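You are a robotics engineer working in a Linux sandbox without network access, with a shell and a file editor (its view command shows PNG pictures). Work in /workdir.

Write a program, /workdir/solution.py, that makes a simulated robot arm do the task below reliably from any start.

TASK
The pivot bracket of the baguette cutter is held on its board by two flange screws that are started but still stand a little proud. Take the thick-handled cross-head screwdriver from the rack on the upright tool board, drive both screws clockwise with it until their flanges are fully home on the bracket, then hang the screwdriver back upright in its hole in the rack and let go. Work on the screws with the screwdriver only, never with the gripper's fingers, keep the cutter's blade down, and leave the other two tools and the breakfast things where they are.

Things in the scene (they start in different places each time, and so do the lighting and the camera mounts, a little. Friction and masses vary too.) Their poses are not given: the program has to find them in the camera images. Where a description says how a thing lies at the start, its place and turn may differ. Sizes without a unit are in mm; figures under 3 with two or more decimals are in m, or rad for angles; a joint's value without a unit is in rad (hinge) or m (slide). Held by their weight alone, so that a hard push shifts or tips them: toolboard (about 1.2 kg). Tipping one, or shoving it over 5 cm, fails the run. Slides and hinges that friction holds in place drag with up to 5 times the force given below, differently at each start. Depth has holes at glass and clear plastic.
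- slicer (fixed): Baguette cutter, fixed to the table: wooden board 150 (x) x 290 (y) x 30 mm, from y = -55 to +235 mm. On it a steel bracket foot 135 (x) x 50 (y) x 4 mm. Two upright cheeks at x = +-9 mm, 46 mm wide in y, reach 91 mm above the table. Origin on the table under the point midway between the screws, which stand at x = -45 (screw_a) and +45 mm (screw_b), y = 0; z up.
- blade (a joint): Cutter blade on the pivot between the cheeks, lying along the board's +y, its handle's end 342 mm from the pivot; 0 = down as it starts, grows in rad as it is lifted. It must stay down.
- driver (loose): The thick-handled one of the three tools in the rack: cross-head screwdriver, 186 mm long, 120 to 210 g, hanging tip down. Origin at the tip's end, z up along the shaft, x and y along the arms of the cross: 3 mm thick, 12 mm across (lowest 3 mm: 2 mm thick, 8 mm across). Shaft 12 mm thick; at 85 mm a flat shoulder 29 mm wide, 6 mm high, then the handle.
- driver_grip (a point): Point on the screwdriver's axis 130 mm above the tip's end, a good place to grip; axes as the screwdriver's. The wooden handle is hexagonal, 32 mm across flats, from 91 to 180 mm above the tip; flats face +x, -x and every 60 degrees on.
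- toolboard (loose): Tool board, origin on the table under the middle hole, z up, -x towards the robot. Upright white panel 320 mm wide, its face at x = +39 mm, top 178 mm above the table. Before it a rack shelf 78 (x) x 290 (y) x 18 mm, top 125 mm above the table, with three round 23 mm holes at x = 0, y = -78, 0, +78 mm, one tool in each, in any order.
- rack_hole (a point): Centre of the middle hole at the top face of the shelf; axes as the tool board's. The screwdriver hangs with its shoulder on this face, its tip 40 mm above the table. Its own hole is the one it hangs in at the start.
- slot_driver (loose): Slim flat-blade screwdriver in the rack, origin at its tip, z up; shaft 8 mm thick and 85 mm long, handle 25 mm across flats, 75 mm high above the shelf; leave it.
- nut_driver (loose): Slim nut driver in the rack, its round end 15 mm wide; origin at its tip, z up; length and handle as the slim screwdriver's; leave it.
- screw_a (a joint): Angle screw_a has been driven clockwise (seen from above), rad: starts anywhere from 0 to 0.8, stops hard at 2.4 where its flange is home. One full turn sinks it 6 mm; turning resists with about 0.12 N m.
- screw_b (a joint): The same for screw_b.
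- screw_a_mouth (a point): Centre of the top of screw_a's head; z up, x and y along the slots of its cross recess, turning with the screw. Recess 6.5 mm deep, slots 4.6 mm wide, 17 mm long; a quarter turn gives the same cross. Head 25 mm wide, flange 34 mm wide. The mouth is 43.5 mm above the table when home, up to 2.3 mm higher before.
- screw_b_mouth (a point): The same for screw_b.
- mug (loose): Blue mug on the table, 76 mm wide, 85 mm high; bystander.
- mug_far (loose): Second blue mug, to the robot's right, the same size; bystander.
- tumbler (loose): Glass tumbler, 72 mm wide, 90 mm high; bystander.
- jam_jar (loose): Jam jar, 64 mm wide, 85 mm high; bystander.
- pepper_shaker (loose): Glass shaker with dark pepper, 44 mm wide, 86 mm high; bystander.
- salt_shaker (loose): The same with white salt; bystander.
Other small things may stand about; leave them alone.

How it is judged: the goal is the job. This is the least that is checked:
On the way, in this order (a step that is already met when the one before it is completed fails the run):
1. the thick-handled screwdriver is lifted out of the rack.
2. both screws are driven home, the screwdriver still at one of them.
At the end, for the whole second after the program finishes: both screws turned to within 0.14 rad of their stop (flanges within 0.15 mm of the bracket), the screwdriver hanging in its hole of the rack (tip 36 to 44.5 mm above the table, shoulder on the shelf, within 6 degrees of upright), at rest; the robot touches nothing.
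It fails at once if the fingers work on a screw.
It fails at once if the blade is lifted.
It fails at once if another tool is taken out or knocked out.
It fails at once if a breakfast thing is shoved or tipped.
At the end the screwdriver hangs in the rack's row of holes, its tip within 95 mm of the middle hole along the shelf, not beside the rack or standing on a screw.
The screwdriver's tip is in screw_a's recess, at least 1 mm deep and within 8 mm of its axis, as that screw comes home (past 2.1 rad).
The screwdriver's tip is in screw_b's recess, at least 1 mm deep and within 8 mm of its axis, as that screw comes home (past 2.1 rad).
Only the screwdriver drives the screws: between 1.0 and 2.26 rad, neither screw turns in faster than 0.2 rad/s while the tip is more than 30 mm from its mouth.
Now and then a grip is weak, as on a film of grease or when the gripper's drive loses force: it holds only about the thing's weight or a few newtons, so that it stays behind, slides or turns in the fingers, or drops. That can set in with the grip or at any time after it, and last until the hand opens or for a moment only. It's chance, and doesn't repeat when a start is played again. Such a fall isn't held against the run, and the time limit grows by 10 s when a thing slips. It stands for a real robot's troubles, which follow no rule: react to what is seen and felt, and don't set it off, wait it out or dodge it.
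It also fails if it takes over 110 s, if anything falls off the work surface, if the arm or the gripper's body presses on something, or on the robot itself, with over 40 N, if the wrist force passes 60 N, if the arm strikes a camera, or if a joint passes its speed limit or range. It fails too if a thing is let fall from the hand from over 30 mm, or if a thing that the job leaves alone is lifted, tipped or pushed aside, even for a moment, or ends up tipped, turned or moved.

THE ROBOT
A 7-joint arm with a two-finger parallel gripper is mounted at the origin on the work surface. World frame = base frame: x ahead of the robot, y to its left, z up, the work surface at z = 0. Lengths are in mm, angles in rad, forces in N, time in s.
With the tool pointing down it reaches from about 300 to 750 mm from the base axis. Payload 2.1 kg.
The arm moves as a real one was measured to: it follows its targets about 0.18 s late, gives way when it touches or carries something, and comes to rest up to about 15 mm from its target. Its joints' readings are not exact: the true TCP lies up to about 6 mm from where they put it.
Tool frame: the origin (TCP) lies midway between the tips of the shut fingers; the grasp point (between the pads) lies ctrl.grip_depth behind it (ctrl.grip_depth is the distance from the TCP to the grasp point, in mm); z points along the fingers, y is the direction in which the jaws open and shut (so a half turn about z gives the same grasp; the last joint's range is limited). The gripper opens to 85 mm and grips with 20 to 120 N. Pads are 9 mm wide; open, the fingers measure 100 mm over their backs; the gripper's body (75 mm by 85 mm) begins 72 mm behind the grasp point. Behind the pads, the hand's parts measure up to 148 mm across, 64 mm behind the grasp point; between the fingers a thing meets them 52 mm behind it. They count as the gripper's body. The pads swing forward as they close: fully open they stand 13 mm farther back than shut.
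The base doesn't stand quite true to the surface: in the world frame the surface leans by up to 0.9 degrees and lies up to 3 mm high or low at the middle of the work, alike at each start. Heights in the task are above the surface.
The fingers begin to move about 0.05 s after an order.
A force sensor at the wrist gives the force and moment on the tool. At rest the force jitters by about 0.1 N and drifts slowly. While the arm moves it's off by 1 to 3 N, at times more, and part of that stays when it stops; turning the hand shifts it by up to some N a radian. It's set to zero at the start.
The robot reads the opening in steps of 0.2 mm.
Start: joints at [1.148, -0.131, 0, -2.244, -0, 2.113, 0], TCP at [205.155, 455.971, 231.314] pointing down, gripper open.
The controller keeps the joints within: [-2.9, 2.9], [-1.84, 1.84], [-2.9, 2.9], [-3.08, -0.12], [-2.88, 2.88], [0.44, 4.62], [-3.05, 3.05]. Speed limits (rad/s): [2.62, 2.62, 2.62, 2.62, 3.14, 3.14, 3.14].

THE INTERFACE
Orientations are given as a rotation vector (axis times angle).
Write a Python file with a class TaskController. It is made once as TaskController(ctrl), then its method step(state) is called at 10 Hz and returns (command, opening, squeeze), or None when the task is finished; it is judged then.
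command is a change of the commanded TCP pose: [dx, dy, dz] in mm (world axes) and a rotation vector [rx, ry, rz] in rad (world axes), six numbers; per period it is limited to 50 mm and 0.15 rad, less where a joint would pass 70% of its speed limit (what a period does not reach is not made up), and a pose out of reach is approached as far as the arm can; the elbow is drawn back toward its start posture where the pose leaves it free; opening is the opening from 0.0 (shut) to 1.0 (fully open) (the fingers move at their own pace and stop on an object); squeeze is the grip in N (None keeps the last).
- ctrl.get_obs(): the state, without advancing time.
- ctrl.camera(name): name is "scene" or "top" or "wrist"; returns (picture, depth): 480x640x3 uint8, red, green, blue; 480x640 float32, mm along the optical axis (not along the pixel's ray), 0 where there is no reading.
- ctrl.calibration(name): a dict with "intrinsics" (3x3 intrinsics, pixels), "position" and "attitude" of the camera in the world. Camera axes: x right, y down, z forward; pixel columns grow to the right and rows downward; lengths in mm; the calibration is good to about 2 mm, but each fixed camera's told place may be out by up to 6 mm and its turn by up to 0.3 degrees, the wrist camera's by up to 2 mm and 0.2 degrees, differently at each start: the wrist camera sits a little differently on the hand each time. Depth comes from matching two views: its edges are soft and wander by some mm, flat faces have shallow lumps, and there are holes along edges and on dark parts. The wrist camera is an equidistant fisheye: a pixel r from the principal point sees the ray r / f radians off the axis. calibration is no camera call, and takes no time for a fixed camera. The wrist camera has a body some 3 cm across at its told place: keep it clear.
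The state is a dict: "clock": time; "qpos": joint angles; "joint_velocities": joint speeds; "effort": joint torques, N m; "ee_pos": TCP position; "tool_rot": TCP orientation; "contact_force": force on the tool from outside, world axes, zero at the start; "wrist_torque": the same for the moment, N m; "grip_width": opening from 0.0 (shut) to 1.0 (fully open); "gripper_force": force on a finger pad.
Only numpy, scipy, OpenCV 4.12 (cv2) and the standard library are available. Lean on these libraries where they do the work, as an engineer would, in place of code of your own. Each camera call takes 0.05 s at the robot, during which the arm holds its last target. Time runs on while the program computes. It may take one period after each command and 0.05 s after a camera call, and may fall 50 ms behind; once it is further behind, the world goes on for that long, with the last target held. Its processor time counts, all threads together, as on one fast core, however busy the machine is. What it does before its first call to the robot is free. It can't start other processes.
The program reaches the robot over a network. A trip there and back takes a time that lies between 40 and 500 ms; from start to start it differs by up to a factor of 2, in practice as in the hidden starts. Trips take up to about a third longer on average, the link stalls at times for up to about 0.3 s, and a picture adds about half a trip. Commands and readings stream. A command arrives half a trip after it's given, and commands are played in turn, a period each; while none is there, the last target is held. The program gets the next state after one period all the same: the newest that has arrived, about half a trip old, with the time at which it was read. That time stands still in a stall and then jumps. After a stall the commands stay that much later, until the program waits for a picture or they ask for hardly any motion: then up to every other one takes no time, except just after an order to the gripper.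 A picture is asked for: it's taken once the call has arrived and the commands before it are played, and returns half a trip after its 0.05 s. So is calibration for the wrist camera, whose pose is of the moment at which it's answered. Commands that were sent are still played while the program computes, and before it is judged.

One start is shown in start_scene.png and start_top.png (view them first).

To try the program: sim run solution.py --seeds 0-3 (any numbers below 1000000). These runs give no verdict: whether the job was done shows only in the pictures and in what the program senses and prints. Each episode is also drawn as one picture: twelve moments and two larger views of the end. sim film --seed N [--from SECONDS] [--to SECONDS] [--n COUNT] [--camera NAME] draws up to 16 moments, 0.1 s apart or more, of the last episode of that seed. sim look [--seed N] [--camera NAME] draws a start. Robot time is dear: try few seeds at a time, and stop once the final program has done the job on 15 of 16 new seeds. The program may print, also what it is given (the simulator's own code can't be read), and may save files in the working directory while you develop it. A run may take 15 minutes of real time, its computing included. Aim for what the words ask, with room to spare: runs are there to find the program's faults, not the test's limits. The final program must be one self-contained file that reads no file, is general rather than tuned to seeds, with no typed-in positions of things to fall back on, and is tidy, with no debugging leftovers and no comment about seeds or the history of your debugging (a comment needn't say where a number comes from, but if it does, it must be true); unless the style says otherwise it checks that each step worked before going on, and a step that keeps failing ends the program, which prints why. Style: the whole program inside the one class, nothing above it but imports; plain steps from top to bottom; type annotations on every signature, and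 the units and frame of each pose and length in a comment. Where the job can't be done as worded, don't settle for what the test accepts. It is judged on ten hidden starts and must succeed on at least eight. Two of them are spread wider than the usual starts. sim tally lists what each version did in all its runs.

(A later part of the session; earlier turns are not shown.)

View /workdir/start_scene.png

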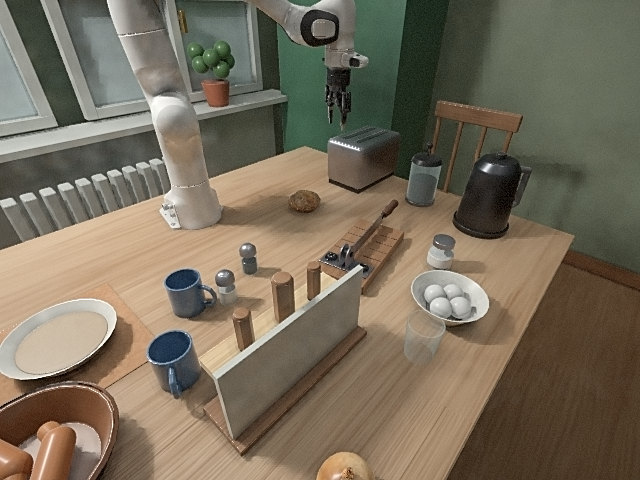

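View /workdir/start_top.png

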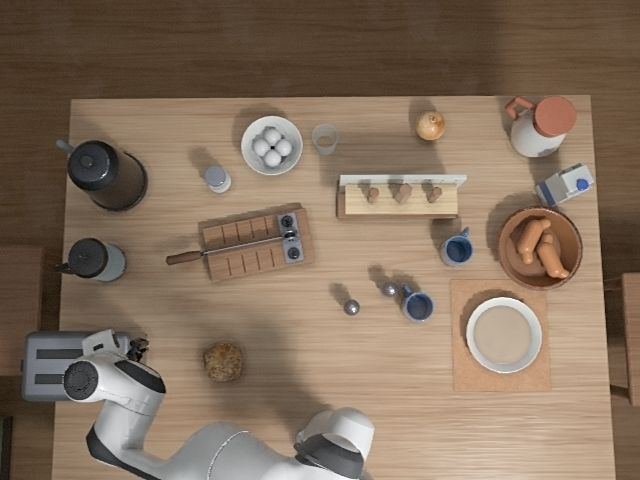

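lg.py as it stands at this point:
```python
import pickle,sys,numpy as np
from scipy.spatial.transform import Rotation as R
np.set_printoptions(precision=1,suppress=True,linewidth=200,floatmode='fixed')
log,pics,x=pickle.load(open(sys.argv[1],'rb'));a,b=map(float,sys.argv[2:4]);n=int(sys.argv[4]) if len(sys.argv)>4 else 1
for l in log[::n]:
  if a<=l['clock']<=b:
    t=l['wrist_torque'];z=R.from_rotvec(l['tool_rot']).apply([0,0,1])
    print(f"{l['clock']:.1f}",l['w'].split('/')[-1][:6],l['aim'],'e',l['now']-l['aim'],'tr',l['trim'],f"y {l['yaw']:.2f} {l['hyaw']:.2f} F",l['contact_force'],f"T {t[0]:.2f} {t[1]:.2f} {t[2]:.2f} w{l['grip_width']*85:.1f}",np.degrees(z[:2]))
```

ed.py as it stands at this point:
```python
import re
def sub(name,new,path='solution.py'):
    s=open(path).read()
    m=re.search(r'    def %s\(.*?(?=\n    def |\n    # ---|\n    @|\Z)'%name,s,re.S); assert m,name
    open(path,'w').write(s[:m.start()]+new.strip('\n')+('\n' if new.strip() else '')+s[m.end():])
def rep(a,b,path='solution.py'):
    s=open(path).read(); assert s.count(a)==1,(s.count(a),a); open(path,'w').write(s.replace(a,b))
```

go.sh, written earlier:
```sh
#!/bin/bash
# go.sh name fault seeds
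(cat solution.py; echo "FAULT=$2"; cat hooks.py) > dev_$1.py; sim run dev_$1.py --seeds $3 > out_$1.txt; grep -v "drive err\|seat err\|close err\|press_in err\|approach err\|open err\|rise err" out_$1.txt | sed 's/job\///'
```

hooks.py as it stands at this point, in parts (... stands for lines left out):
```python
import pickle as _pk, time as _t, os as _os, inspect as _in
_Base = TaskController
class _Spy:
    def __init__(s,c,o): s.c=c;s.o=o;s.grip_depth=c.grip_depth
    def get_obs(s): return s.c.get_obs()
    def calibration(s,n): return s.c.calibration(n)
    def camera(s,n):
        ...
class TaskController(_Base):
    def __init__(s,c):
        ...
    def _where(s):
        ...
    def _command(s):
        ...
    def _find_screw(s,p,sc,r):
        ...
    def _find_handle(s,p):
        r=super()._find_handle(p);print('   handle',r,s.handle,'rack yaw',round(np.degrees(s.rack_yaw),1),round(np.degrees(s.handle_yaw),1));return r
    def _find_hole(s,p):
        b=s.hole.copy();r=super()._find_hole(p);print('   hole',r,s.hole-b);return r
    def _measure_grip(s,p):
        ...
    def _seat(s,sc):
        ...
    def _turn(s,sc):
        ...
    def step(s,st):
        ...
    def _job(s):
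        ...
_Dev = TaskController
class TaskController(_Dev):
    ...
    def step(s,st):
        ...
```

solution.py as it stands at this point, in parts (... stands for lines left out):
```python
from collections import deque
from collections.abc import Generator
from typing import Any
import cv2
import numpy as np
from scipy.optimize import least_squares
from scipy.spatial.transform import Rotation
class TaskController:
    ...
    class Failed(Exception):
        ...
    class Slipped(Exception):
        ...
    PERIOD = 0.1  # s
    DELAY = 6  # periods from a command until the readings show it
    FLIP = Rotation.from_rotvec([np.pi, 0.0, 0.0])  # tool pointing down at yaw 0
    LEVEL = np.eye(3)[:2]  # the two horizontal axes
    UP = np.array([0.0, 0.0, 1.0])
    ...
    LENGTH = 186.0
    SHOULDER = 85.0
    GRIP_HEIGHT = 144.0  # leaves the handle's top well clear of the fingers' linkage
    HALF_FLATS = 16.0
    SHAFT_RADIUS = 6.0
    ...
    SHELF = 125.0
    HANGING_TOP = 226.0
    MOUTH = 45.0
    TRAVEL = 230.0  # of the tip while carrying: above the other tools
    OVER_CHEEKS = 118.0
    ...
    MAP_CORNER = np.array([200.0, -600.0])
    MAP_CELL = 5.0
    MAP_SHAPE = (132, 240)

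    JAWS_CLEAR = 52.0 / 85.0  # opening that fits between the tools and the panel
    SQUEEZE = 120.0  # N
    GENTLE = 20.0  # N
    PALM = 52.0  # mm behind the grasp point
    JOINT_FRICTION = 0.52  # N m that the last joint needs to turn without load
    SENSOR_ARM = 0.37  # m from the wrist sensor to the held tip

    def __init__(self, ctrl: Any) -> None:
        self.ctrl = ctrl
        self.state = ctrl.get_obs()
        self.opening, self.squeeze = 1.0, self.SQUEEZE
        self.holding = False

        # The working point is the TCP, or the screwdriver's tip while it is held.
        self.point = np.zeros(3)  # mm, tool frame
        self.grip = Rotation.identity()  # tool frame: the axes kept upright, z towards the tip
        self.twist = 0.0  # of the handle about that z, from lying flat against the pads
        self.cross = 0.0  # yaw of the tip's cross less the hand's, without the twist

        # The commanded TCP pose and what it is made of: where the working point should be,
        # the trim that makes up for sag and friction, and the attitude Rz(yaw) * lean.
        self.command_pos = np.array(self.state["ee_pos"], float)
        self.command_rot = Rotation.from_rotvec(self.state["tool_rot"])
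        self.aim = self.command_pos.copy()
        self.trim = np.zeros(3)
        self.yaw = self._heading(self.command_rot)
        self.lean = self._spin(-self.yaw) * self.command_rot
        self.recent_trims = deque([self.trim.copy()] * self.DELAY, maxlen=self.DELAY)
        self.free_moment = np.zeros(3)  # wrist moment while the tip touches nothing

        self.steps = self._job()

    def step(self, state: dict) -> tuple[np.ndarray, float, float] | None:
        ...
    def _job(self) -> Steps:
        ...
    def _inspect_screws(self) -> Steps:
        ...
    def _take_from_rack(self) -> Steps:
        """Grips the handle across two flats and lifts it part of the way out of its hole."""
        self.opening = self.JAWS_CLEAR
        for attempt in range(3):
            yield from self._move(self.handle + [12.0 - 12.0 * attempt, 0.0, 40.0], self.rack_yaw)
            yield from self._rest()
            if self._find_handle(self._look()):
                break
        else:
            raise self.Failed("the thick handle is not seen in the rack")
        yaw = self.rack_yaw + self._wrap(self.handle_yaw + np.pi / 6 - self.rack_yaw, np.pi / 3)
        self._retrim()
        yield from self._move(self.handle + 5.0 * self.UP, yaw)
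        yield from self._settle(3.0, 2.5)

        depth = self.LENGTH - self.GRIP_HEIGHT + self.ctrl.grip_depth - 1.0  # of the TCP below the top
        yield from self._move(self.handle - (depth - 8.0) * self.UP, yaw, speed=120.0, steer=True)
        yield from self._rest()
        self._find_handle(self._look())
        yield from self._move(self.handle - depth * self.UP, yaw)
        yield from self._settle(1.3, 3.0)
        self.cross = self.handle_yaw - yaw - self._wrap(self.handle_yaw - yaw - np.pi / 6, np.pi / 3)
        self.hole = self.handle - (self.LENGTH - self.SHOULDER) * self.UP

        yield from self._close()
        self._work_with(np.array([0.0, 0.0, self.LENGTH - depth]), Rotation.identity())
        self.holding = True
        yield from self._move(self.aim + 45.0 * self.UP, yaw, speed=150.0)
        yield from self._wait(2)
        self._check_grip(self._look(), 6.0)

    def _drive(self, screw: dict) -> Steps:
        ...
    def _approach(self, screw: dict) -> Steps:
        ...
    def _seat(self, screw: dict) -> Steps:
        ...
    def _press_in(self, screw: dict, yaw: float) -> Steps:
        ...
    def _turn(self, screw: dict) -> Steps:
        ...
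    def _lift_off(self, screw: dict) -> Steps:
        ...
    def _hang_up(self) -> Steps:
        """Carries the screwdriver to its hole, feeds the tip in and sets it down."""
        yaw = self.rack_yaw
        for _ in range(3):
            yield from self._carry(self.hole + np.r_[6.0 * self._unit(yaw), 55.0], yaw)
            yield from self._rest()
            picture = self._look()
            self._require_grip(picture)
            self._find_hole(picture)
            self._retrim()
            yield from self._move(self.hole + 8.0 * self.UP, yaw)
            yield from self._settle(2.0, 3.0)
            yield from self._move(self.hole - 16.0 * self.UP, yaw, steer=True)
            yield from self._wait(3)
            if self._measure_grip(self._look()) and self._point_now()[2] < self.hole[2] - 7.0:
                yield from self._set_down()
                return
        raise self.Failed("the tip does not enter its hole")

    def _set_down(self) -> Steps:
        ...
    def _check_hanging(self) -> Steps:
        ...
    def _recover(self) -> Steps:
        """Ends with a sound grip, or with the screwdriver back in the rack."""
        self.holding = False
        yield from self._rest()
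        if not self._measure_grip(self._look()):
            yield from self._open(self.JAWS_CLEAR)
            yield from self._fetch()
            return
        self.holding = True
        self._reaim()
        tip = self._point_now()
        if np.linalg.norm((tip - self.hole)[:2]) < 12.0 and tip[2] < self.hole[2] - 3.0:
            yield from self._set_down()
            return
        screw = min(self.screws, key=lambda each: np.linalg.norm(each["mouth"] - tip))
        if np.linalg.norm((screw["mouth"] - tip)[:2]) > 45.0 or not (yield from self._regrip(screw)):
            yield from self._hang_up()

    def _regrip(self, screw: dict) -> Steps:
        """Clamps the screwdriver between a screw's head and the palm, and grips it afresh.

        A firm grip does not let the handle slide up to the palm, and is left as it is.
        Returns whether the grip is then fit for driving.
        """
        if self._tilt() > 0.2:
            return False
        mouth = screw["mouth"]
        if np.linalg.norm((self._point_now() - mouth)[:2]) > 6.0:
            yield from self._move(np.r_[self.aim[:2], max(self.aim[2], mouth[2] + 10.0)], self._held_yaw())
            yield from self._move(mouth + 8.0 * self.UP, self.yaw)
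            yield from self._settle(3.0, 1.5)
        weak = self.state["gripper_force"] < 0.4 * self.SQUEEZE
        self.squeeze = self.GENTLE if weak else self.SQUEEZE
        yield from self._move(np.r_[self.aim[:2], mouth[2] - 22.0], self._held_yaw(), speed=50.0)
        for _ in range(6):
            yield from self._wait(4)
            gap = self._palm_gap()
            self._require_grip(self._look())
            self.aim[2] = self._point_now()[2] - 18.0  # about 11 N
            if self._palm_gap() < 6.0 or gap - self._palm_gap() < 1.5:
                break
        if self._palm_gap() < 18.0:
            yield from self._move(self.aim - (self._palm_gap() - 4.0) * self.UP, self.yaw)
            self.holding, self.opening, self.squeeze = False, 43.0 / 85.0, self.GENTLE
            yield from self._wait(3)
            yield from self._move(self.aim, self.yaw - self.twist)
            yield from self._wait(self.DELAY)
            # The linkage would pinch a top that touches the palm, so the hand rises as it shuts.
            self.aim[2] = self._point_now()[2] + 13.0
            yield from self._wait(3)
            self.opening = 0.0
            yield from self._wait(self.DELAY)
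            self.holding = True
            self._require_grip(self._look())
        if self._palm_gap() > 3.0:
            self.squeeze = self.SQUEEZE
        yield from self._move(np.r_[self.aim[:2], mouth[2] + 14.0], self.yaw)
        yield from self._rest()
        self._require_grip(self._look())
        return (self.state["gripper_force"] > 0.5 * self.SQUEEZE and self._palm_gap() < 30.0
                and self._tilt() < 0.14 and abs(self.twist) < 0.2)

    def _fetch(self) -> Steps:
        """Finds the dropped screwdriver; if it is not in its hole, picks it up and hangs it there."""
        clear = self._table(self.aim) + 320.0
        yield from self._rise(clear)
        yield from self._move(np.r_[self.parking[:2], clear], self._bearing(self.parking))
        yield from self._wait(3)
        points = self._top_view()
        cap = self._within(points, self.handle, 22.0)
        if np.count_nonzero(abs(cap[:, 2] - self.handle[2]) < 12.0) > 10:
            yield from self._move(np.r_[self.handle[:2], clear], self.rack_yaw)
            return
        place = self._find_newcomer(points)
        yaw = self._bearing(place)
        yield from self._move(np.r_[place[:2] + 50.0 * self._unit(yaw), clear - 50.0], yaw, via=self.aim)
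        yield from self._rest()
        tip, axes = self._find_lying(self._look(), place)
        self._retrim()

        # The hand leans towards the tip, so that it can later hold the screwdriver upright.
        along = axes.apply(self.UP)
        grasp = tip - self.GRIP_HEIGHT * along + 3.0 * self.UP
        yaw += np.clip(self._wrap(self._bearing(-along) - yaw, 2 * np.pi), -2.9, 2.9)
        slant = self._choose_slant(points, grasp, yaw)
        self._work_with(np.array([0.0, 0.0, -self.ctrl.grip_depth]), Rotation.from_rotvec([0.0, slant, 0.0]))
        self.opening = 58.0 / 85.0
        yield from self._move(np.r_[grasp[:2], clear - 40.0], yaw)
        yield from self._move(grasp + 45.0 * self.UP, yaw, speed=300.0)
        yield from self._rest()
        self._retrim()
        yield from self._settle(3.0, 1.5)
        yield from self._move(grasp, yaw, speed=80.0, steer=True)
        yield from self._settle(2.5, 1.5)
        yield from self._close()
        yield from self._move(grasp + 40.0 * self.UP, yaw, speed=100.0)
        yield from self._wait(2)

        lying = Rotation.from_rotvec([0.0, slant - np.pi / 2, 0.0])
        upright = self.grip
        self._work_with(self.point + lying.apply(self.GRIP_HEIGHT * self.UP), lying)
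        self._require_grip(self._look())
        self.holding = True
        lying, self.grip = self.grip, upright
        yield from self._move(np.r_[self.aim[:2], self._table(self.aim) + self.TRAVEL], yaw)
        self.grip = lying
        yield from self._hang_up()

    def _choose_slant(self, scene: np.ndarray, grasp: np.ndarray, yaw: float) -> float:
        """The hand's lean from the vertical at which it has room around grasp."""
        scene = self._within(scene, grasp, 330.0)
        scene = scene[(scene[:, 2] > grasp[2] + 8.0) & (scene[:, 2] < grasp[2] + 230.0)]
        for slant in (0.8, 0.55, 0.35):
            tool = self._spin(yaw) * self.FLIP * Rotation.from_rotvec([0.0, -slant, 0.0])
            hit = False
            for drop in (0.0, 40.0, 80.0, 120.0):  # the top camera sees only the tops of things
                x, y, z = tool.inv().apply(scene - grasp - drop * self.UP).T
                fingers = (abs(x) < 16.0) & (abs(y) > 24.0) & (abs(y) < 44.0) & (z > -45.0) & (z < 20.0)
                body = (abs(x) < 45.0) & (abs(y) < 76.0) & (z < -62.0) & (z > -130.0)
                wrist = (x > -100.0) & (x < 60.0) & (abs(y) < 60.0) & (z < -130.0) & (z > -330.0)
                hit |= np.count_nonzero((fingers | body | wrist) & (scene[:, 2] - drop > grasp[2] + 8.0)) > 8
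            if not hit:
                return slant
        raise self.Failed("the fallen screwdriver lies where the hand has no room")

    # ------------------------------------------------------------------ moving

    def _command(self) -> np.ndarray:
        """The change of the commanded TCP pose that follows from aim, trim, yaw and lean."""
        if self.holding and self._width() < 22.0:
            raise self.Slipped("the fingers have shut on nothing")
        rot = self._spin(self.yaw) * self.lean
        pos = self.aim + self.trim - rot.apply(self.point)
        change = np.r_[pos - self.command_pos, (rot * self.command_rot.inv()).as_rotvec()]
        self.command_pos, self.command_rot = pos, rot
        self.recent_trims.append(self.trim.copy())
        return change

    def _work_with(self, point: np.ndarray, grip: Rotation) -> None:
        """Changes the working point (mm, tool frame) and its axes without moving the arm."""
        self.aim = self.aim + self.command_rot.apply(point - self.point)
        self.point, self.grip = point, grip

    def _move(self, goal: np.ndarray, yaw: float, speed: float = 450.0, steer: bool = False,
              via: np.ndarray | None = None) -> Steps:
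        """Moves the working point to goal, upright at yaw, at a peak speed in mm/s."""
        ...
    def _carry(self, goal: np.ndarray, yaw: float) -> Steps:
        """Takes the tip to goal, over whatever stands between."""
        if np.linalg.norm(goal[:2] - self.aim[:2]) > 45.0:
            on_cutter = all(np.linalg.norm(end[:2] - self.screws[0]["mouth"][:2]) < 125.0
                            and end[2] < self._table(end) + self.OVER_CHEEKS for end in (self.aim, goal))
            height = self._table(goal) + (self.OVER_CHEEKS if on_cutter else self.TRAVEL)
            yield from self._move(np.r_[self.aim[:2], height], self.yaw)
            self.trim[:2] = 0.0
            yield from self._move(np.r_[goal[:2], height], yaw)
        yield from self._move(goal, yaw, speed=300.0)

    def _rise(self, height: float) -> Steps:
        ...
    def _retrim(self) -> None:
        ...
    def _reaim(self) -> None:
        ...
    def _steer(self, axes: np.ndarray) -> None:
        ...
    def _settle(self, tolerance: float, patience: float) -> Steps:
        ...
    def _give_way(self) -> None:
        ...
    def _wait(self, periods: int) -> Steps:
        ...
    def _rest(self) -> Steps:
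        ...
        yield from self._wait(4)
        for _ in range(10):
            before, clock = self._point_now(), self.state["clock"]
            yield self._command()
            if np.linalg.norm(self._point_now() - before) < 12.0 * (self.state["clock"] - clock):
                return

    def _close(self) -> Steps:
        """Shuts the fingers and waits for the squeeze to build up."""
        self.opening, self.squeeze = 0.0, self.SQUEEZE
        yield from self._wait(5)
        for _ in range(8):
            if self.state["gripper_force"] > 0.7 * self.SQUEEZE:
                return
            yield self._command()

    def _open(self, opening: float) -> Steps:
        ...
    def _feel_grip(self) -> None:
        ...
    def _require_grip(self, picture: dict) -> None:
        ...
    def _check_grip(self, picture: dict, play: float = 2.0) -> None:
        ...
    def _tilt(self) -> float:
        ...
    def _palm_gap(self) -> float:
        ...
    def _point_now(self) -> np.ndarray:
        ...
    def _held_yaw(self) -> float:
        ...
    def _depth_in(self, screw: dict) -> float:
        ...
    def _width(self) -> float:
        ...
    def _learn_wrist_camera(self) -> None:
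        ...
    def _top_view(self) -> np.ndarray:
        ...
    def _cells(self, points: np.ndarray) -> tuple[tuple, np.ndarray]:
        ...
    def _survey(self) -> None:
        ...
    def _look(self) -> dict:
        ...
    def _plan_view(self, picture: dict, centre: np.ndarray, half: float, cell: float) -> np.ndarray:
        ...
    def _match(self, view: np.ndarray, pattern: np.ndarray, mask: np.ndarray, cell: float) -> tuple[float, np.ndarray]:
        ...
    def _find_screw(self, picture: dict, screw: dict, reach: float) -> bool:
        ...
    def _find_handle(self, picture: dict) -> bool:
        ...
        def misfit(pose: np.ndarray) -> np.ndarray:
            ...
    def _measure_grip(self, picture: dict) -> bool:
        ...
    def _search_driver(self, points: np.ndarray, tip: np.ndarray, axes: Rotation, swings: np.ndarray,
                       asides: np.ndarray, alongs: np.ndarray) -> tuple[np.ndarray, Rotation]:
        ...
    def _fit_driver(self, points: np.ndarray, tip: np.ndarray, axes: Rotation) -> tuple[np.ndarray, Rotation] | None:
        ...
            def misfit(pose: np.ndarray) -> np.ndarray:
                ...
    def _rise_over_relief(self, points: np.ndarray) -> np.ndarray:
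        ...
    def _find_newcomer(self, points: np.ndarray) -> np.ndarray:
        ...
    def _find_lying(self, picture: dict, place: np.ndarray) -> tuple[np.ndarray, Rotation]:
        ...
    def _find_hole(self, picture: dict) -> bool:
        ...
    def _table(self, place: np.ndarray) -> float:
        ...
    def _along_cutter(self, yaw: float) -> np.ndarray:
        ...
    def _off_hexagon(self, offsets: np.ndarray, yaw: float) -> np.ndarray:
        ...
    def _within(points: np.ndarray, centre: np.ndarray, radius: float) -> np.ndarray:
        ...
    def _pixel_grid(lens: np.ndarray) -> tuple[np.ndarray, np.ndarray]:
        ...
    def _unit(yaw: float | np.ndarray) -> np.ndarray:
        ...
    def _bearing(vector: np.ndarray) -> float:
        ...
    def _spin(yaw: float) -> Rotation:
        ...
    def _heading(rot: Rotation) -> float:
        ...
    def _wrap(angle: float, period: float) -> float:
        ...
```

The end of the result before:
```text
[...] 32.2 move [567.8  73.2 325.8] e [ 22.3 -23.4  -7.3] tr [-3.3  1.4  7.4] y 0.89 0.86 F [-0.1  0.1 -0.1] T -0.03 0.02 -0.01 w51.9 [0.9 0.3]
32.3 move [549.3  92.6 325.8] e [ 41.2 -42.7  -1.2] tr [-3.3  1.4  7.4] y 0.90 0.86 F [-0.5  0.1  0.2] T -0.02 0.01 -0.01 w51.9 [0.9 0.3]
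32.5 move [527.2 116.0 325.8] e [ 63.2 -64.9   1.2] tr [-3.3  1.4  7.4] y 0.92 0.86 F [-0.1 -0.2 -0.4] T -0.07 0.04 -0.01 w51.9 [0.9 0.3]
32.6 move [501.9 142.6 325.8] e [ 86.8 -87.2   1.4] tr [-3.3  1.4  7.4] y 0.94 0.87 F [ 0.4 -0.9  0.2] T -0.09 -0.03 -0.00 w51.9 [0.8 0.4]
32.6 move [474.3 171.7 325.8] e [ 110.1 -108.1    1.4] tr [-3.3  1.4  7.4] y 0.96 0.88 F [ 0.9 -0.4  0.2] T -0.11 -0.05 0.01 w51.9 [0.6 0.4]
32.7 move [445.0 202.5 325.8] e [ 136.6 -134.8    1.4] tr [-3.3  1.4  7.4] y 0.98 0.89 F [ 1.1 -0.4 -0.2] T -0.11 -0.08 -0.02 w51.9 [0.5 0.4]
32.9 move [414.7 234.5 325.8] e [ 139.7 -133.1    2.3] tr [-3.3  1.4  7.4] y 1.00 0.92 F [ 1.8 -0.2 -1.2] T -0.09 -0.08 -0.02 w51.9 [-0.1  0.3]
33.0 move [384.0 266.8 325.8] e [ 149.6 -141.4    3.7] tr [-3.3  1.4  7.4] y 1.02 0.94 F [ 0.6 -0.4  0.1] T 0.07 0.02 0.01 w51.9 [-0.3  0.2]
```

```bash
cd /workdir; sim film --seed 10 --from 26.6 --to 28.1 --n 8 --camera wrist; sim film --seed 10 --from 36 --to 50 --n 8; python3 lg.py data/r_23485_21610.pkl 36 49 4
```

```text
picture: /workdir/pics/part_0_10.png
picture: /workdir/pics/part_1_10.png
36.0 move [591.5 264.9 286.6] e [-234.9  106.3   28.4] tr [-3.3  1.4  7.4] y 0.39 0.67 F [-0.1  0.9 -0.2] T 0.00 0.03 0.01 w51.9 [-0.2  0.4]
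36.4 move [697.7 212.5 275.8] e [-164.9   70.3   21.7] tr [-3.3  1.4  7.4] y 0.30 0.41 F [ 1.2  0.8 -0.5] T -0.02 -0.01 0.01 w51.9 [0.6 0.8]
36.8 wait [697.7 212.5 275.8] e [-34.7   4.4   1.6] tr [-3.3  1.4  7.4] y 0.30 0.28 F [ 2.7 -0.2 -0.5] T -0.09 -0.13 0.00 w51.9 [ 0.7 -0.6]
37.2 rest [697.7 212.5 275.8] e [-24.1   9.7   3.5] tr [-3.3  1.4  7.4] y 0.30 0.29 F [0.6 0.8 0.2] T 0.02 0.02 0.00 w51.9 [ 0.6 -0.6]
38.0 move [696.0 211.5 294.1] e [-23.2  13.3   4.9] tr [ 20.0 -11.0   2.8] y 0.34 0.30 F [ 0.8  1.3 -0.3] T 0.01 0.00 -0.00 w51.9 [ 0.6 -0.3]
38.4 move [689.7 207.9 292.7] e [-0.4  0.7  2.7] tr [ 20.0 -11.0   2.8] y 0.49 0.32 F [1.2 0.4 0.2] T -0.04 -0.07 0.00 w57.9 [-1.1 -0.9]
38.8 move [680.6 202.8 290.7] e [-7.4  6.3  1.3] tr [ 20.0 -11.0   2.8] y 0.72 0.44 F [-0.6  0.9 -1.7] T 0.06 -0.05 0.01 w57.9 [-9.0 -3.8]
39.2 move [671.1 197.4 288.5] e [-16.3  -0.7  -7.0] tr [ 20.0 -11.0   2.8] y 0.95 0.64 F [-0.1  0.2  0.4] T 0.18 -0.33 0.01 w57.9 [-13.7  -9.5]
39.6 move [663.1 192.9 286.8] e [-32.7  -5.0 -13.5] tr [ 20.0 -11.0   2.8] y 1.15 0.89 F [-0.0  0.1  0.4] T 0.47 -0.38 -0.01 w57.9 [-16.2 -19.8]
40.0 move [658.9 190.5 285.8] e [-36.9  -6.1 -16.8] tr [ 20.0 -11.0   2.8] y 1.25 1.11 F [-0.8 -0.7  0.2] T 0.72 -0.35 -0.03 w57.9 [-14.6 -30.4]
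40.4 move [658.7 190.4 245.1] e [-40.3  -6.9  20.5] tr [ 20.0 -11.0   2.8] y 1.26 1.23 F [-0.4 -1.2  0.5] T 0.91 -0.30 -0.03 w57.9 [-12.1 -36.5]
40.8 move [658.7 190.4 138.0] e [-38.7 -10.8 108.7] tr [ 20.0 -11.0   2.8] y 1.26 1.26 F [-1.5 -1.4  2.7] T 0.83 -0.31 -0.03 w57.9 [-11.5 -37.2]
41.2 wait [658.7 190.4  97.2] e [-38.6 -17.5  47.9] tr [ 20.0 -11.0   2.8] y 1.26 1.28 F [-0.2 -1.5  0.1] T 0.96 -0.32 -0.03 w57.9 [-11.2 -38.3]
41.6 rest [658.7 190.4  97.2] e [-43.0 -19.9 -14.7] tr [ 20.0 -11.0   2.8] y 1.26 1.29 F [-0.5 -1.3 -0.1] T 1.00 -0.32 -0.04 w57.9 [-11.3 -39.0]
42.0 wait [658.7 190.4  97.2] e [-42.6 -19.5 -13.9] tr [20.0  8.9 17.5] y 1.26 1.29 F [-0.5 -2.1  0.3] T 0.92 -0.29 -0.04 w57.9 [-11.2 -38.9]
42.4 settle [658.7 190.4  97.2] e [-41.8   1.7   2.7] tr [25.0  8.9 16.5] y 1.26 1.29 F [-0.7 -1.4  0.6] T 0.96 -0.27 -0.06 w57.9 [-10.4 -38.3]
42.8 settle [658.7 190.4  97.2] e [-40.3   3.0   2.9] tr [25.0  7.1 15.0] y 1.26 1.29 F [-0.6 -1.9  0.9] T 0.97 -0.28 -0.04 w57.9 [-10.5 -38.4]
43.2 settle [658.7 190.4  97.2] e [-39.5  -0.3  -0.7] tr [25.0  7.8 16.0] y 1.26 1.29 F [-0.4 -1.3  0.7] T 0.93 -0.29 -0.03 w57.9 [-10.7 -38.5]
43.6 settle [658.7 190.4  97.2] e [-38.7   0.4   0.1] tr [25.0  7.1 15.6] y 1.26 1.29 F [-0.5 -1.5  1.0] T 0.94 -0.29 -0.04 w57.9 [-10.6 -38.4]
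44.0 move [658.7 190.4  78.5] e [-38.7   0.5  18.9] tr [25.0  6.9 15.6] y 1.26 1.29 F [-0.3 -1.6  0.5] T 0.95 -0.28 -0.04 w57.9 [-10.6 -38.4]
44.4 move [658.7 190.4  53.8] e [-41.9  -0.7  34.8] tr [25.0  7.3 15.6] y 1.26 1.29 F [-0.4 -1.9  0.8] T 0.93 -0.29 -0.04 w57.9 [-11.2 -38.6]
44.8 wait [658.7 190.4  52.2] e [-42.7  -1.2  27.6] tr [25.0  7.9 15.6] y 1.26 1.28 F [-3.6 -0.1 13.9] T -1.46 0.79 -0.72 w57.9 [-11.3 -38.8]
45.2 settle [658.7 190.4  52.2] e [-42.7  -1.0  27.5] tr [25.0  8.8 11.6] y 1.26 1.28 F [-3.6 -0.7 14.5] T -1.68 0.77 -0.67 w57.9 [-11.3 -38.9]
45.6 settle [658.7 190.4  52.2] e [-42.8  -0.8  27.3] tr [25.0  9.1  3.6] y 1.26 1.27 F [-2.9 -1.0 16.3] T -2.14 0.80 -0.63 w57.9 [-11.4 -38.9]
46.0 settle [658.7 190.4  52.2] e [-42.8  -0.6  26.9] tr [25.0  9.7 -4.4] y 1.26 1.27 F [-3.7 -0.7 20.0] T -2.93 1.00 -0.71 w57.9 [-11.5 -39.0]
46.4 settle [658.7 190.4  52.2] e [-42.7  -0.4  26.5] tr [ 25.0   9.9 -12.4] y 1.26 1.27 F [-4.2 -0.7 24.2] T -3.65 1.21 -0.82 w57.9 [-11.6 -39.1]
46.7 wait [658.7 190.4  52.2] e [-42.7  -0.2  26.1] tr [ 25.0  10.0 -14.4] y 1.26 1.26 F [-4.6 -0.3 27.0] T -4.27 1.42 -0.91 w57.9 [-11.6 -39.3]
47.2 close [658.7 190.4  52.2] e [-52.8   8.8   2.1] tr [ 25.0  10.0 -14.4] y 1.26 1.26 F [-8.2  4.1  9.1] T 0.15 1.99 -2.01 w6.2 [-12.8 -38.9]
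47.5 close [658.7 190.4  52.2] e [-54.2   8.9  -1.5] tr [ 25.0  10.0 -14.4] y 1.26 1.26 F [-8.1  3.3 17.4] T -1.18 2.22 -2.31 w1.6 [-12.9 -39.1]
48.0 move [658.7 190.4  60.2] e [-54.2   8.9  -9.4] tr [ 25.0  10.0 -14.4] y 1.26 1.26 F [-8.2  3.2 17.3] T -1.15 2.23 -2.33 w1.6 [-12.9 -39.1]
48.4 move [658.7 190.4  90.0] e [-54.2   8.9 -39.2] tr [ 25.0  10.0 -14.4] y 1.26 1.26 F [-8.6  2.6 15.1] T -0.92 2.12 -2.31 w1.6 [-12.9 -39.1]
```

View /workdir/pics/part_0_10.png

View /workdir/pics/part_1_10.png

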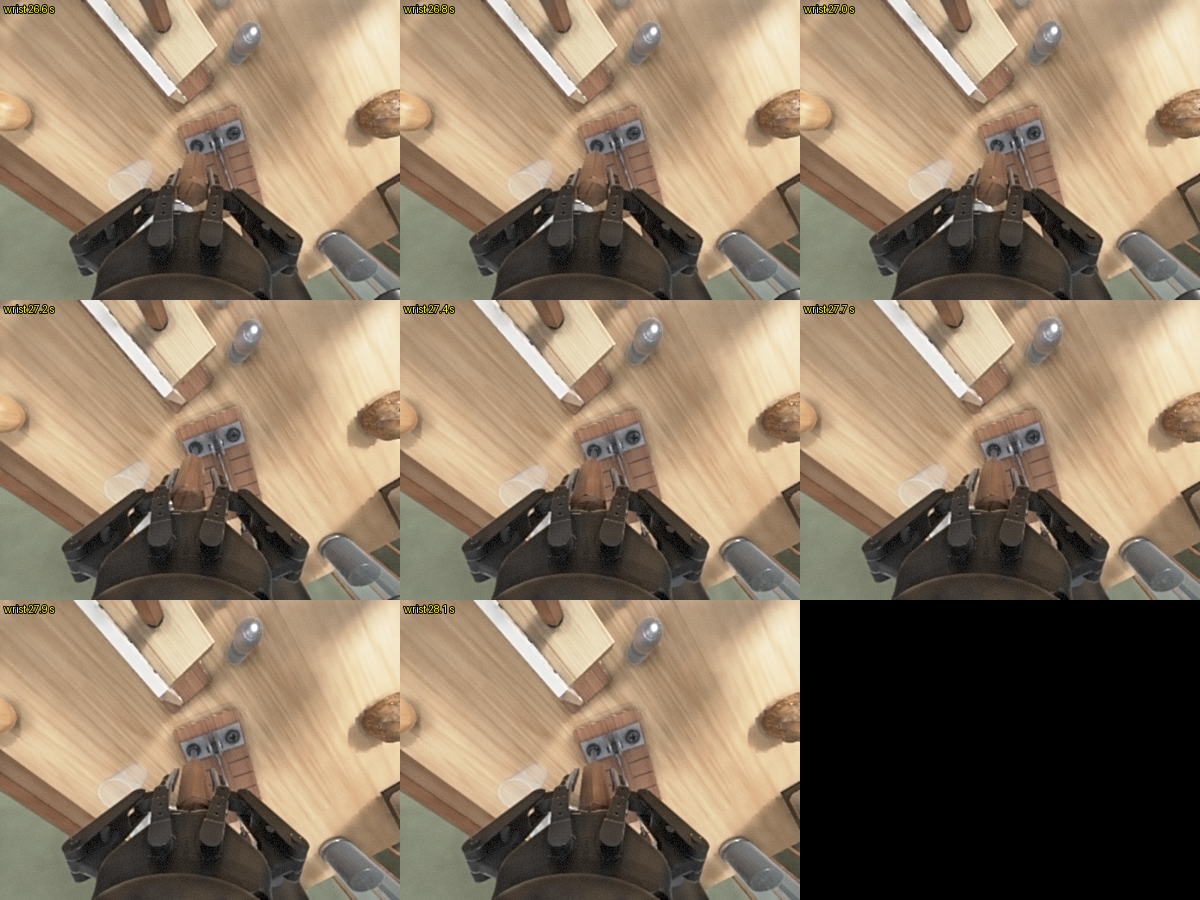

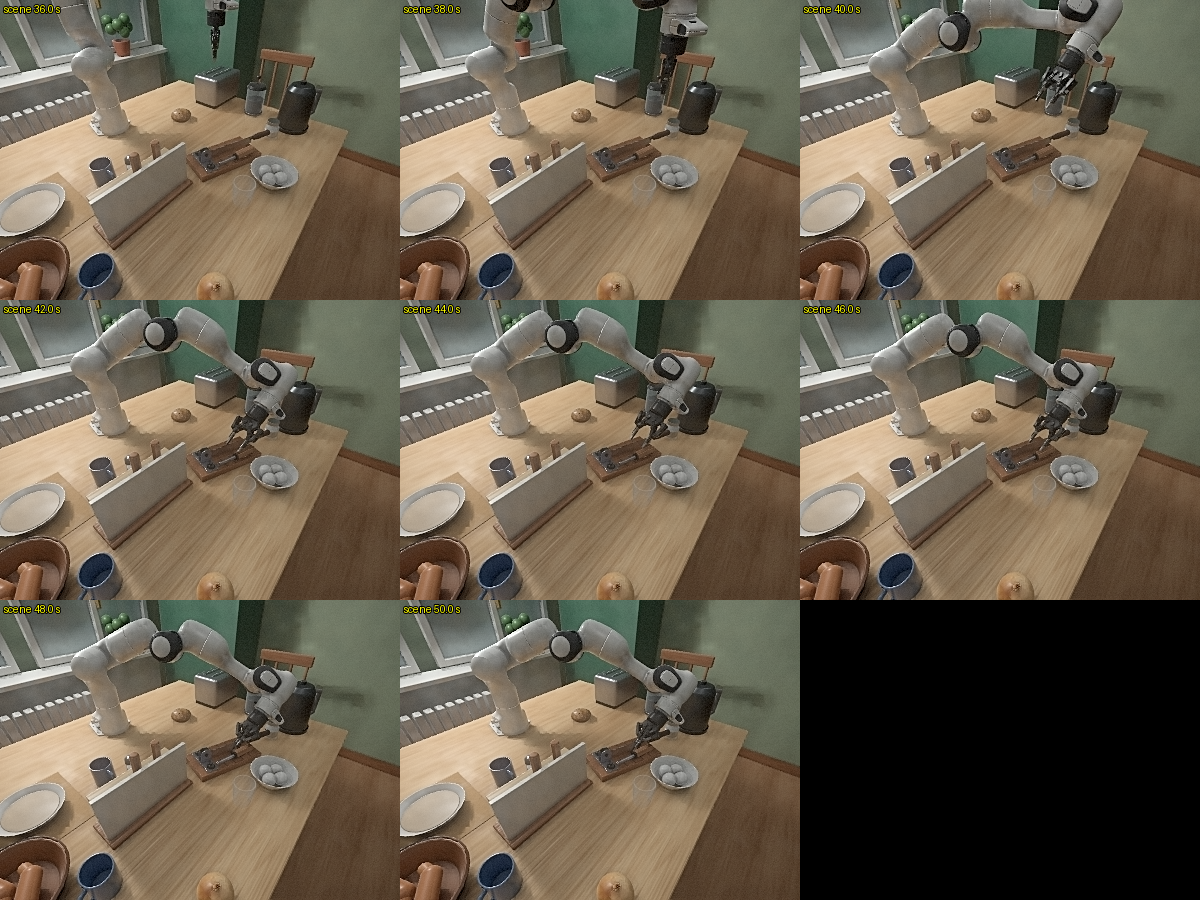

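```bash
cd /workdir; cat > e6.py <<'E'
from ed import *
rep("    PALM = 52.0  # mm behind the grasp point","    LINKAGE = 52.0  # mm behind the grasp point, where a thing meets the fingers' linkage")
sub('_regrip','''
    def _regrip(self, screw: dict) -> Steps:
        """Stands the screwdriver on a screw and opens and shuts the hand before it can topple.

        Returns whether the grip is then fit for driving.
        """
        if self._tilt() > 0.25:
            return False
        mouth = screw["mouth"]
        if self._depth_in(screw) < -2.0:
            yield from self._move(mouth + 8.0 * self.UP, self.yaw)
            yield from self._settle(3.0, 1.5)
            self.free_moment = self.state["wrist_torque"].copy()
        slid = np.clip(self._headroom() - (self.LINKAGE + self.GRIP_HEIGHT - self.LENGTH), 0.0, 30.0)
        yield from self._move(np.r_[self.aim[:2], mouth[2] - 6.0 - slid], self._held_yaw(), speed=50.0)
        yield from self._wait(4)
        self._require_grip(self._look())

        # With no load on the tip, the hand stays where it is when it lets go.
        yield from self._move(np.r_[self.aim[:2], self._point_now()[2]], self.yaw)
        for _ in range(self.DELAY):
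            self._give_way()
            yield self._command()
        self.opening, self.squeeze = 43.0 / 85.0, self.GENTLE
        yield from self._wait(2)
        self.opening = 0.0
        yield from self._wait(2)
        self._require_grip(self._look())
        if self._headroom() > 2.5:  # nearer than that, a hard squeeze pinches the top in the linkage
            self.squeeze = self.SQUEEZE
        if abs(self.twist) > 0.12:  # the pads, pulling the flats square, may turn the screw
            screw["home"] = False

        self._reaim()
        yield from self._move(np.r_[self.aim[:2], mouth[2] + 14.0], self.yaw)
        yield from self._wait(4)
        self._require_grip(self._look())
        off_centre = (self.point - self.grip.apply(self.GRIP_HEIGHT * self.UP))[0]
        return (self.state["gripper_force"] > 0.5 * self.SQUEEZE and self._headroom() < 30.0
                and self._tilt() < 0.14 and abs(self.twist) < 0.2 and abs(off_centre) < 7.0)
''')
sub('_palm_gap','''
    def _headroom(self) -> float:
        """Room between the handle's top and the fingers' linkage, mm."""
        return self.point[2] - self.LENGTH + self.ctrl.grip_depth + self.LINKAGE
''')
rep('''        self.holding = False
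        yield from self._rest()
''','''        self.holding = False
        yield from self._wait(4)
''')
sub('_command','''
    def _command(self) -> np.ndarray:
        """The change of the commanded TCP pose that follows from aim, trim, yaw and lean."""
        if self.holding and self._width() < 22.0:
            raise self.Slipped("the fingers have shut on nothing")
        rot = self._spin(self.yaw) * self.lean
        shift = self.aim + self.trim - rot.apply(self.point) - self.command_pos
        turn = (rot * self.command_rot.inv()).as_rotvec()
        share = 1.0 / max(1.0, np.linalg.norm(shift) / 48.0, np.linalg.norm(turn) / 0.145)
        self.command_pos = self.command_pos + share * shift
        self.command_rot = Rotation.from_rotvec(share * turn) * self.command_rot
        self.recent_trims.append(self.trim.copy())
        return share * np.r_[shift, turn]
''')
rep('''    def _close(''','''    def _arrive(self) -> Steps:
        """Rests in free air, making up any motion that the arm's speed or reach has cut short."""
        for _ in range(3):
            yield from self._rest()
            tool = Rotation.from_rotvec(self.state["tool_rot"])
            if (np.linalg.norm(self.state["ee_pos"] - self.command_pos) < 20.0
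                    and (tool * self.command_rot.inv()).magnitude() < 0.06):
                return
            self.command_pos, self.command_rot = np.array(self.state["ee_pos"], float), tool
            yield from self._wait(4)

    def _close(''')
rep('''55.0], yaw)
            yield from self._rest()''','''55.0], yaw)
            yield from self._arrive()''')
rep('''40.0], self.rack_yaw)
            yield from self._rest()''','''40.0], self.rack_yaw)
            yield from self._arrive()''')
s=open('solution.py').read()
a=s.index('    def _fetch('); b=s.index("    def _choose_slant")
open('solution.py','w').write(s[:a]+'''    def _fetch(self) -> Steps:
        """Finds the dropped screwdriver; if it is not in its hole, picks it up and hangs it there."""
        clear = self._table(self.aim) + 275.0  # TCP height above all that stands on the table
        yield from self._rise(clear)
        yield from self._move(np.r_[self.parking[:2], clear + 40.0], self._bearing(self.parking))
        yield from self._wait(2)
        scene = self._top_view()
        cap = self._within(scene, self.handle, 22.0)
        if np.count_nonzero(abs(cap[:, 2] - self.handle[2]) < 12.0) > 10:
            yield from self._move(np.r_[self.handle[:2], clear], self.rack_yaw)
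            return
        place = self._find_newcomer(scene)
        yield from self._move(np.r_[place[:2], clear], self._bearing(place))
        yield from self._rest()
        tip, axes = self._find_lying(self._look(), place)
        yield from self._pick_up(scene, tip, axes.apply(self.UP), clear)
        yield from self._hang_up()

    def _pick_up(self, scene: np.ndarray, tip: np.ndarray, along: np.ndarray, clear: float) -> Steps:
        """Picks up the lying screwdriver, the hand leaning towards its tip so that it can hold it upright."""
        grasp = tip - (self.GRIP_HEIGHT - 8.0) * along + 2.0 * self.UP
        yaw = self.yaw + np.clip(self._wrap(self._bearing(-along) - self.yaw, 2 * np.pi), -2.9, 2.9)
        slant = self._choose_slant(scene, grasp, yaw)
        self._work_with(-self.ctrl.grip_depth * self.UP, Rotation.identity())
        self.opening = 60.0 / 85.0
        yield from self._move(np.r_[grasp[:2], clear], yaw)
        leaning = self.grip = Rotation.from_rotvec([0.0, slant, 0.0])
        yield from self._move(grasp + 55.0 * self.UP, yaw, via=np.r_[grasp[:2], clear])
        yield from self._arrive()
        self._retrim()
        yield from self._settle(3.0, 1.5)
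        if np.linalg.norm(self._point_now() - self.aim) > 8.0:
            raise self.Failed("the fallen screwdriver is out of reach")
        yield from self._move(grasp, yaw, speed=90.0, steer=True)
        yield from self._wait(3)
        yield from self._close()
        yield from self._move(grasp + 40.0 * self.UP, yaw, speed=100.0)
        yield from self._wait(2)

        lying = Rotation.from_rotvec([0.0, slant - np.pi / 2, 0.0])
        self._work_with(self.point + lying.apply((self.GRIP_HEIGHT - 8.0) * self.UP), lying)
        self._require_grip(self._look())
        self.holding = True
        lying, self.grip = self.grip, leaning
        yield from self._move(np.r_[self.aim[:2], self._table(self.aim) + self.TRAVEL], yaw)
        self.grip = lying

'''+s[b:])
rep('''            if not hit:''','''            flange = grasp - tool.apply(300.0 * self.UP)
            if not hit and np.linalg.norm(flange[:2]) < 760.0:''')
rep("lies where the hand has no room","lies where the hand has no room or reach")
rep('''            yield from self._move(np.r_[self.aim[:2], height], self.yaw)
            self.trim[:2] = 0.0
''','''            if self.aim[2] < height - 1.0:
                yield from self._move(np.r_[self.aim[:2], height], self.yaw)
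            self.trim[:2] = 0.0
''')
E
python3 e6.py; sed -i 's/^    def _find_hole(s,p):/    def _find_lying(s,p,pl):\n        r=super()._find_lying(p,pl);print("   lying",pl,r[0],r[1].apply([0,0,1]));return r\n    def _choose_slant(s,*a):\n        r=super()._choose_slant(*a);print("   slant",r,a[1:]);return r\n&/' hooks.py
./go.sh c "('turn',1.5,31.9,999)" 10 & ./go.sh a "('approach',1.9,40,4)" 12 >/dev/null; wait;  grep -v "drive err\|seat err\|close err\|press_in err\|approach err\|open err\|rise err" out_a.txt
```

```text
seed 10: ran (69.64 s, 0.63 s of it while the program computed)
  peaks (forces smoothed over 0.04 s; joint_speed as a share of its limit): {'wrist_N': 8.91, 'joint_speed': 0.44}
  printed:
    0.0 inspect_screws err [-0.01  0.01 -1.08] w 85.0 gf 0 q7 -0.00
       screw True [594.    41.04  47.4 ] [ 5.   -6.5  -3.38] 85.1
       screw True [510.68  73.32  46.13] [ 6.25 -5.   -4.64] 54.4
    3.9 take_from_rack err [ 0.48  7.75 -6.  ] w 85.0 gf 0 q7 -0.02
    5.2 take_from_rack/arrive err [25.49 86.9  -1.36] w 52.1 gf 0 q7 -0.35
       handle True [ 497.54 -287.88  230.45] rack yaw -1.9 -9.6
    6.7 take_from_rack err [-6.38  7.29  0.98] w 52.1 gf 0 q7 -0.48
       handle True [ 498.9  -285.61  230.37] rack yaw -1.9 -8.8
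    14.6 take_from_rack err [ 1.44  0.52 -3.54] w 29.6 gf 119 q7 -0.88
       grip True [ -3.37   1.58 127.08] [-0.03 -1.05  0.  ] -1.0
       grip True [ -1.98   0.9  127.11] [ 0.2  -0.53  0.  ] -0.9
       screw True [594.25  45.04  48.14] [0.25 4.   0.74] 84.7
       seat True [-0.74 -0.54 -7.3 ] cross -30.0
       grip True [ -1.75   1.46 127.07] [ 0.03 -0.47  0.  ] -0.4
    23.1 drive/turn/turn err [ 0.94 -1.82 12.35] w 29.4 gf 119 q7 -1.97
    >>> FAULT 24.3083 drive/turn/turn
    Recovering: the fingers have lost their force.
    24.6 recover err [ 6.18 -5.4  11.18] w 31.9 gf 4 q7 -1.02
       grip True [ -2.28   1.35 126.43] [ 0.07 -0.67  0.  ] -1.1
    25.4 recover/regrip err [0.   0.   8.95] w 31.9 gf 4 q7 -0.70
       grip True [ -2.11   1.23 126.48] [ 0.12 -0.61  0.  ] -1.2
    >>> over 27.2917
       grip True [ -3.67   1.49 128.44] [ 0.12 -0.86  0.  ] -8.5
       grip True [ -3.69   2.01 128.84] [-0.03 -0.86  0.  ] -8.5
       grip True [ -3.48   1.68 128.91] [ 0.01 -0.82  0.  ] -9.0
       screw True [594.25  45.29  47.27] [ 0.    0.25 -0.87] 29.6
       seat True [ 0.02  0.45 -7.58] cross -30.0
       grip True [ -3.12   1.23 128.88] [ 0.2  -0.73  0.  ] -8.5
    36.8 drive/turn/turn err [ 1.17  1.01 12.3 ] w 30.5 gf 111 q7 -2.48
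       turn True 1.95 1.0 tz med/max [0.19 0.56] at [-0.51 -0.07 -7.69] [-0.33  0.3  -8.  ] wmax 30.5
    40.3 drive/lift_off err [0.   0.   6.96] w 30.5 gf 112 q7 -1.49
       grip True [ -3.52   2.13 128.84] [-0.14 -0.84  0.  ] -8.5
       grip True [ -3.59   1.35 128.82] [ 0.18 -0.83  0.  ] -8.7
       screw True [511.18  77.07  47.21] [0.5  3.75 1.08] 54.0
       seat True [-0.66  0.77 -7.22] cross -30.0
       grip True [ -3.82   1.84 128.82] [-0.   -0.94  0.  ] -8.3
    47.1 drive/turn/turn err [ 0.67  0.74 12.73] w 30.5 gf 111 q7 -1.28
       turn True 2.1 2.23 tz med/max [0.17 0.56] at [ 0.28  0.32 -7.3 ] [-3.12 -1.15 -8.67] wmax 30.5
    52.7 drive/lift_off err [-0.    0.    6.33] w 30.5 gf 113 q7 0.97
       grip True [ -3.74   1.98 128.8 ] [-0.04 -0.94  0.  ] -8.8
    53.8 hang_up err [-3.39 -0.99 -8.87] w 30.5 gf 110 q7 0.74
    56.5 hang_up/arrive err [-6.6  -1.14 40.54] w 30.5 gf 111 q7 -0.47
       grip True [ -3.53   2.07 128.84] [-0.08 -0.86  0.  ] -8.9
       hole True [-3.78 -2.92  0.98]
    57.4 hang_up err [-5.02  0.95  2.62] w 30.5 gf 111 q7 -0.47
       grip True [ -3.77   1.96 128.84] [-0.07 -0.91  0.  ] -8.6
    59.6 hang_up/set_down err [-0.56  0.5   3.59] w 30.5 gf 111 q7 -0.47
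    64.0 check_hanging err [  4.8    0.12 -46.43] w 51.9 gf 0 q7 -0.48
       handle True [ 496.9  -288.7   230.81] rack yaw -1.9 -25.9
    JOB END 65.2 handle-hole [  1.79  -0.17 100.46]
    65.2  err [ 4.49  3.28 -6.7 ] w 51.9 gf 0 q7 -0.48
    TRUTH short of home, deg [True, True] [1.3, -1.0]
    Done: both screws are home and the screwdriver hangs in its hole.
    data/r_23682_24172.pkl
seed 10 drawn, picture: /workdir/pics/film_24_10.png
1 run
seed 12: stopped at 110.01 s: out of time (110.01 s, 0.54 s of it while the program computed)
  peaks (forces smoothed over 0.04 s; joint_speed as a share of its limit): {'wrist_N': 12.77, 'joint_speed': 0.57}
  printed:
    0.0 job/inspect_screws err [-0.03  0.02 -1.59] w 85.0 gf 0 q7 0.00
       screw True [486.14 179.58  49.33] [  7.25 -10.    10.1 ] 8.7
       screw True [575.17 188.86  50.37] [ 6.5  -7.   11.08] 56.2
    3.5 job/take_from_rack err [-0.62  7.18 -5.98] w 85.0 gf 0 q7 -0.02
    4.6 job/take_from_rack/arrive err [13.01 62.73 -1.9 ] w 52.1 gf 0 q7 -0.10
       handle True [532.66 -46.58 231.43] rack yaw 5.0 -5.3
    5.4 job/take_from_rack err [3.57 6.82 0.61] w 52.1 gf 0 q7 -0.14
       handle True [532.89 -45.3  231.02] rack yaw 5.0 -4.0
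    12.2 job/take_from_rack err [-0.34  0.34 -4.28] w 29.6 gf 118 q7 -0.51
       grip True [  0.41   2.56 126.55] [-0.79 -0.09  0.  ] -1.8
    >>> FAULT 14.8417 job/drive/approach/carry/move
    >>> over 15.2583
    Recovering: the fingers have shut on nothing.
    15.7 job/recover err [ 21.36 -65.07  -2.67] w 16.7 gf 0 q7 -1.37
       grip False [  0.41   2.56 126.55] [-0.79 -0.09  0.  ] -1.8
    17.1 job/recover/fetch err [ 4.54 -3.21 -2.2 ] w 51.9 gf 0 q7 -1.73
       lying [365.12 244.95  21.07] [236.67 245.95  17.79] [-1.    0.08 -0.02]
       slant 0.8 (array([372.25, 235.67,  22.46]), np.float64(-0.07569358126802395))
    21.0 job/recover/fetch/pick_up err [ 0.08  3.3  -1.77] w 51.9 gf 0 q7 -0.05
    23.1 job/recover/fetch/pick_up/arrive err [-7.74 -4.62 68.97] w 60.1 gf 0 q7 0.37
    23.9 job/recover/fetch/pick_up err [-0.8  -0.6  -8.14] w 60.1 gf 0 q7 0.31
    26.4 job/recover/fetch/pick_up err [-3.51 -0.79  8.3 ] w 23.7 gf 102 q7 0.31
       grip True [-85.5    6.42 102.44] [ -2.71 -40.96   0.  ] -29.5
    28.4 job/recover/fetch/hang_up err [  3.79  -2.18 -63.85] w 23.6 gf 101 q7 0.36
    32.9 job/recover/fetch/hang_up/arrive err [-19.64   6.09  39.69] w 23.6 gf 102 q7 0.14
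       grip True [-76.92   6.07  94.  ] [ -2.84 -40.48   0.  ] -29.4
       hole True [-2.02  2.13  1.06]
    34.2 job/recover/fetch/hang_up err [-6.91  5.02 11.34] w 23.6 gf 102 q7 -0.04
       grip True [-73.82   5.98  91.39] [ -2.78 -40.14   0.  ] -28.8
    37.6 job/recover/fetch/hang_up/set_down err [-0.67 -3.6   4.26] w 23.6 gf 102 q7 -0.36
    42.4 job/take_from_rack err [  7.17  -7.58 -49.29] w 51.9 gf 0 q7 -0.43
    43.6 job/take_from_rack/arrive err [-9.94  1.4   7.9 ] w 51.9 gf 0 q7 -0.22
       handle True [535.4  -50.57 231.46] rack yaw 5.0 4.9
    44.5 job/take_from_rack err [ 7.08 -1.3   1.88] w 51.9 gf 0 q7 -0.20
       handle True [535.88 -49.01 231.04] rack yaw 5.0 3.7
    49.4 job/take_from_rack err [-0.29  0.57 -3.61] w 29.4 gf 118 q7 -0.70
       grip True [ -0.44   2.15 127.21] [-0.64 -0.15  0.  ] -0.3
       grip True [ -0.55   2.1  127.22] [-0.58 -0.22  0.  ] 0.4
       screw True [487.64 180.58  50.28] [1.5  1.   0.95] 9.8
       seat True [ 1.9   0.82 -5.23] cross -30.0
       grip True [  0.78   1.94 127.19] [-0.54  0.26  0.  ] -0.4
    62.5 job/drive/turn/turn err [17.93  6.97 14.82] w 29.4 gf 120 q7 -1.83
       turn False 2.2 3.13 tz med/max [0.13 0.27] at [ 0.05  1.28 -5.08] [-2.45  0.4  -9.76] wmax 29.4
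    70.5 job/drive/lift_off err [0.   0.   5.22] w 29.4 gf 120 q7 1.31
       grip True [ -0.3    2.33 127.2 ] [-0.62 -0.12  0.  ] 0.0
       grip True [ -0.43   2.55 127.23] [-0.81 -0.17  0.  ] -0.4
       screw True [487.89 180.58  48.48] [ 0.25  0.   -1.8 ] 75.9
       seat True [ 0.89 -0.23 -8.3 ] cross 30.0
       grip True [  0.07   1.8  127.19] [-0.42 -0.01  0.  ] 0.8
    87.9 job/drive/turn/turn err [ 4.32 -0.68 11.87] w 29.4 gf 120 q7 -1.96
       turn True 2.57 0.32 tz med/max [0.28 0.56] at [ 0.71 -0.7  -8.13] [-0.8  -0.79 -8.11] wmax 29.4
    90.8 job/drive/lift_off err [0.   0.   6.86] w 29.4 gf 120 q7 -1.64
       grip True [ -0.62   2.13 127.21] [-0.54 -0.24  0.  ] 0.1
       grip True [ -0.03   2.27 127.25] [-0.71  0.01  0.  ] -0.4
       screw True [576.92 190.36  50.57] [1.75 1.5  0.2 ] 59.1
       seat True [ 0.77  0.24 -6.25] cross 30.0
       grip True [  0.06   1.67 127.22] [-0.4   0.01  0.  ] -0.2
    97.7 job/drive/turn/turn err [ 3.9   0.44 11.95] w 29.4 gf 120 q7 -1.76
       turn True 2.54 2.62 tz med/max [0.19 0.58] at [ 0.77 -0.92 -8.02] [-2.64  0.9  -9.7 ] wmax 29.4
    104.3 job/drive/lift_off err [ 0.   -0.    5.27] w 29.4 gf 120 q7 0.85
       grip True [ -0.59   2.23 127.24] [-0.6  -0.21  0.  ] -0.1
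    105.4 job/hang_up err [ -5.66   1.06 -10.37] w 29.4 gf 119 q7 0.60
    107.8 job/hang_up/arrive err [ 0.04  3.73 32.23] w 29.4 gf 119 q7 -0.16
    data/r_23730_24169.pkl
       grip True [ -0.5    1.88 127.22] [-0.47 -0.18  0.  ] -0.2
       hole True [-2.94  0.1   1.77]
    108.6 job/hang_up err [-2.58  7.12  2.63] w 29.4 gf 119 q7 -0.16
seed 12 drawn, picture: /workdir/pics/film_23_12.png
1 run
```

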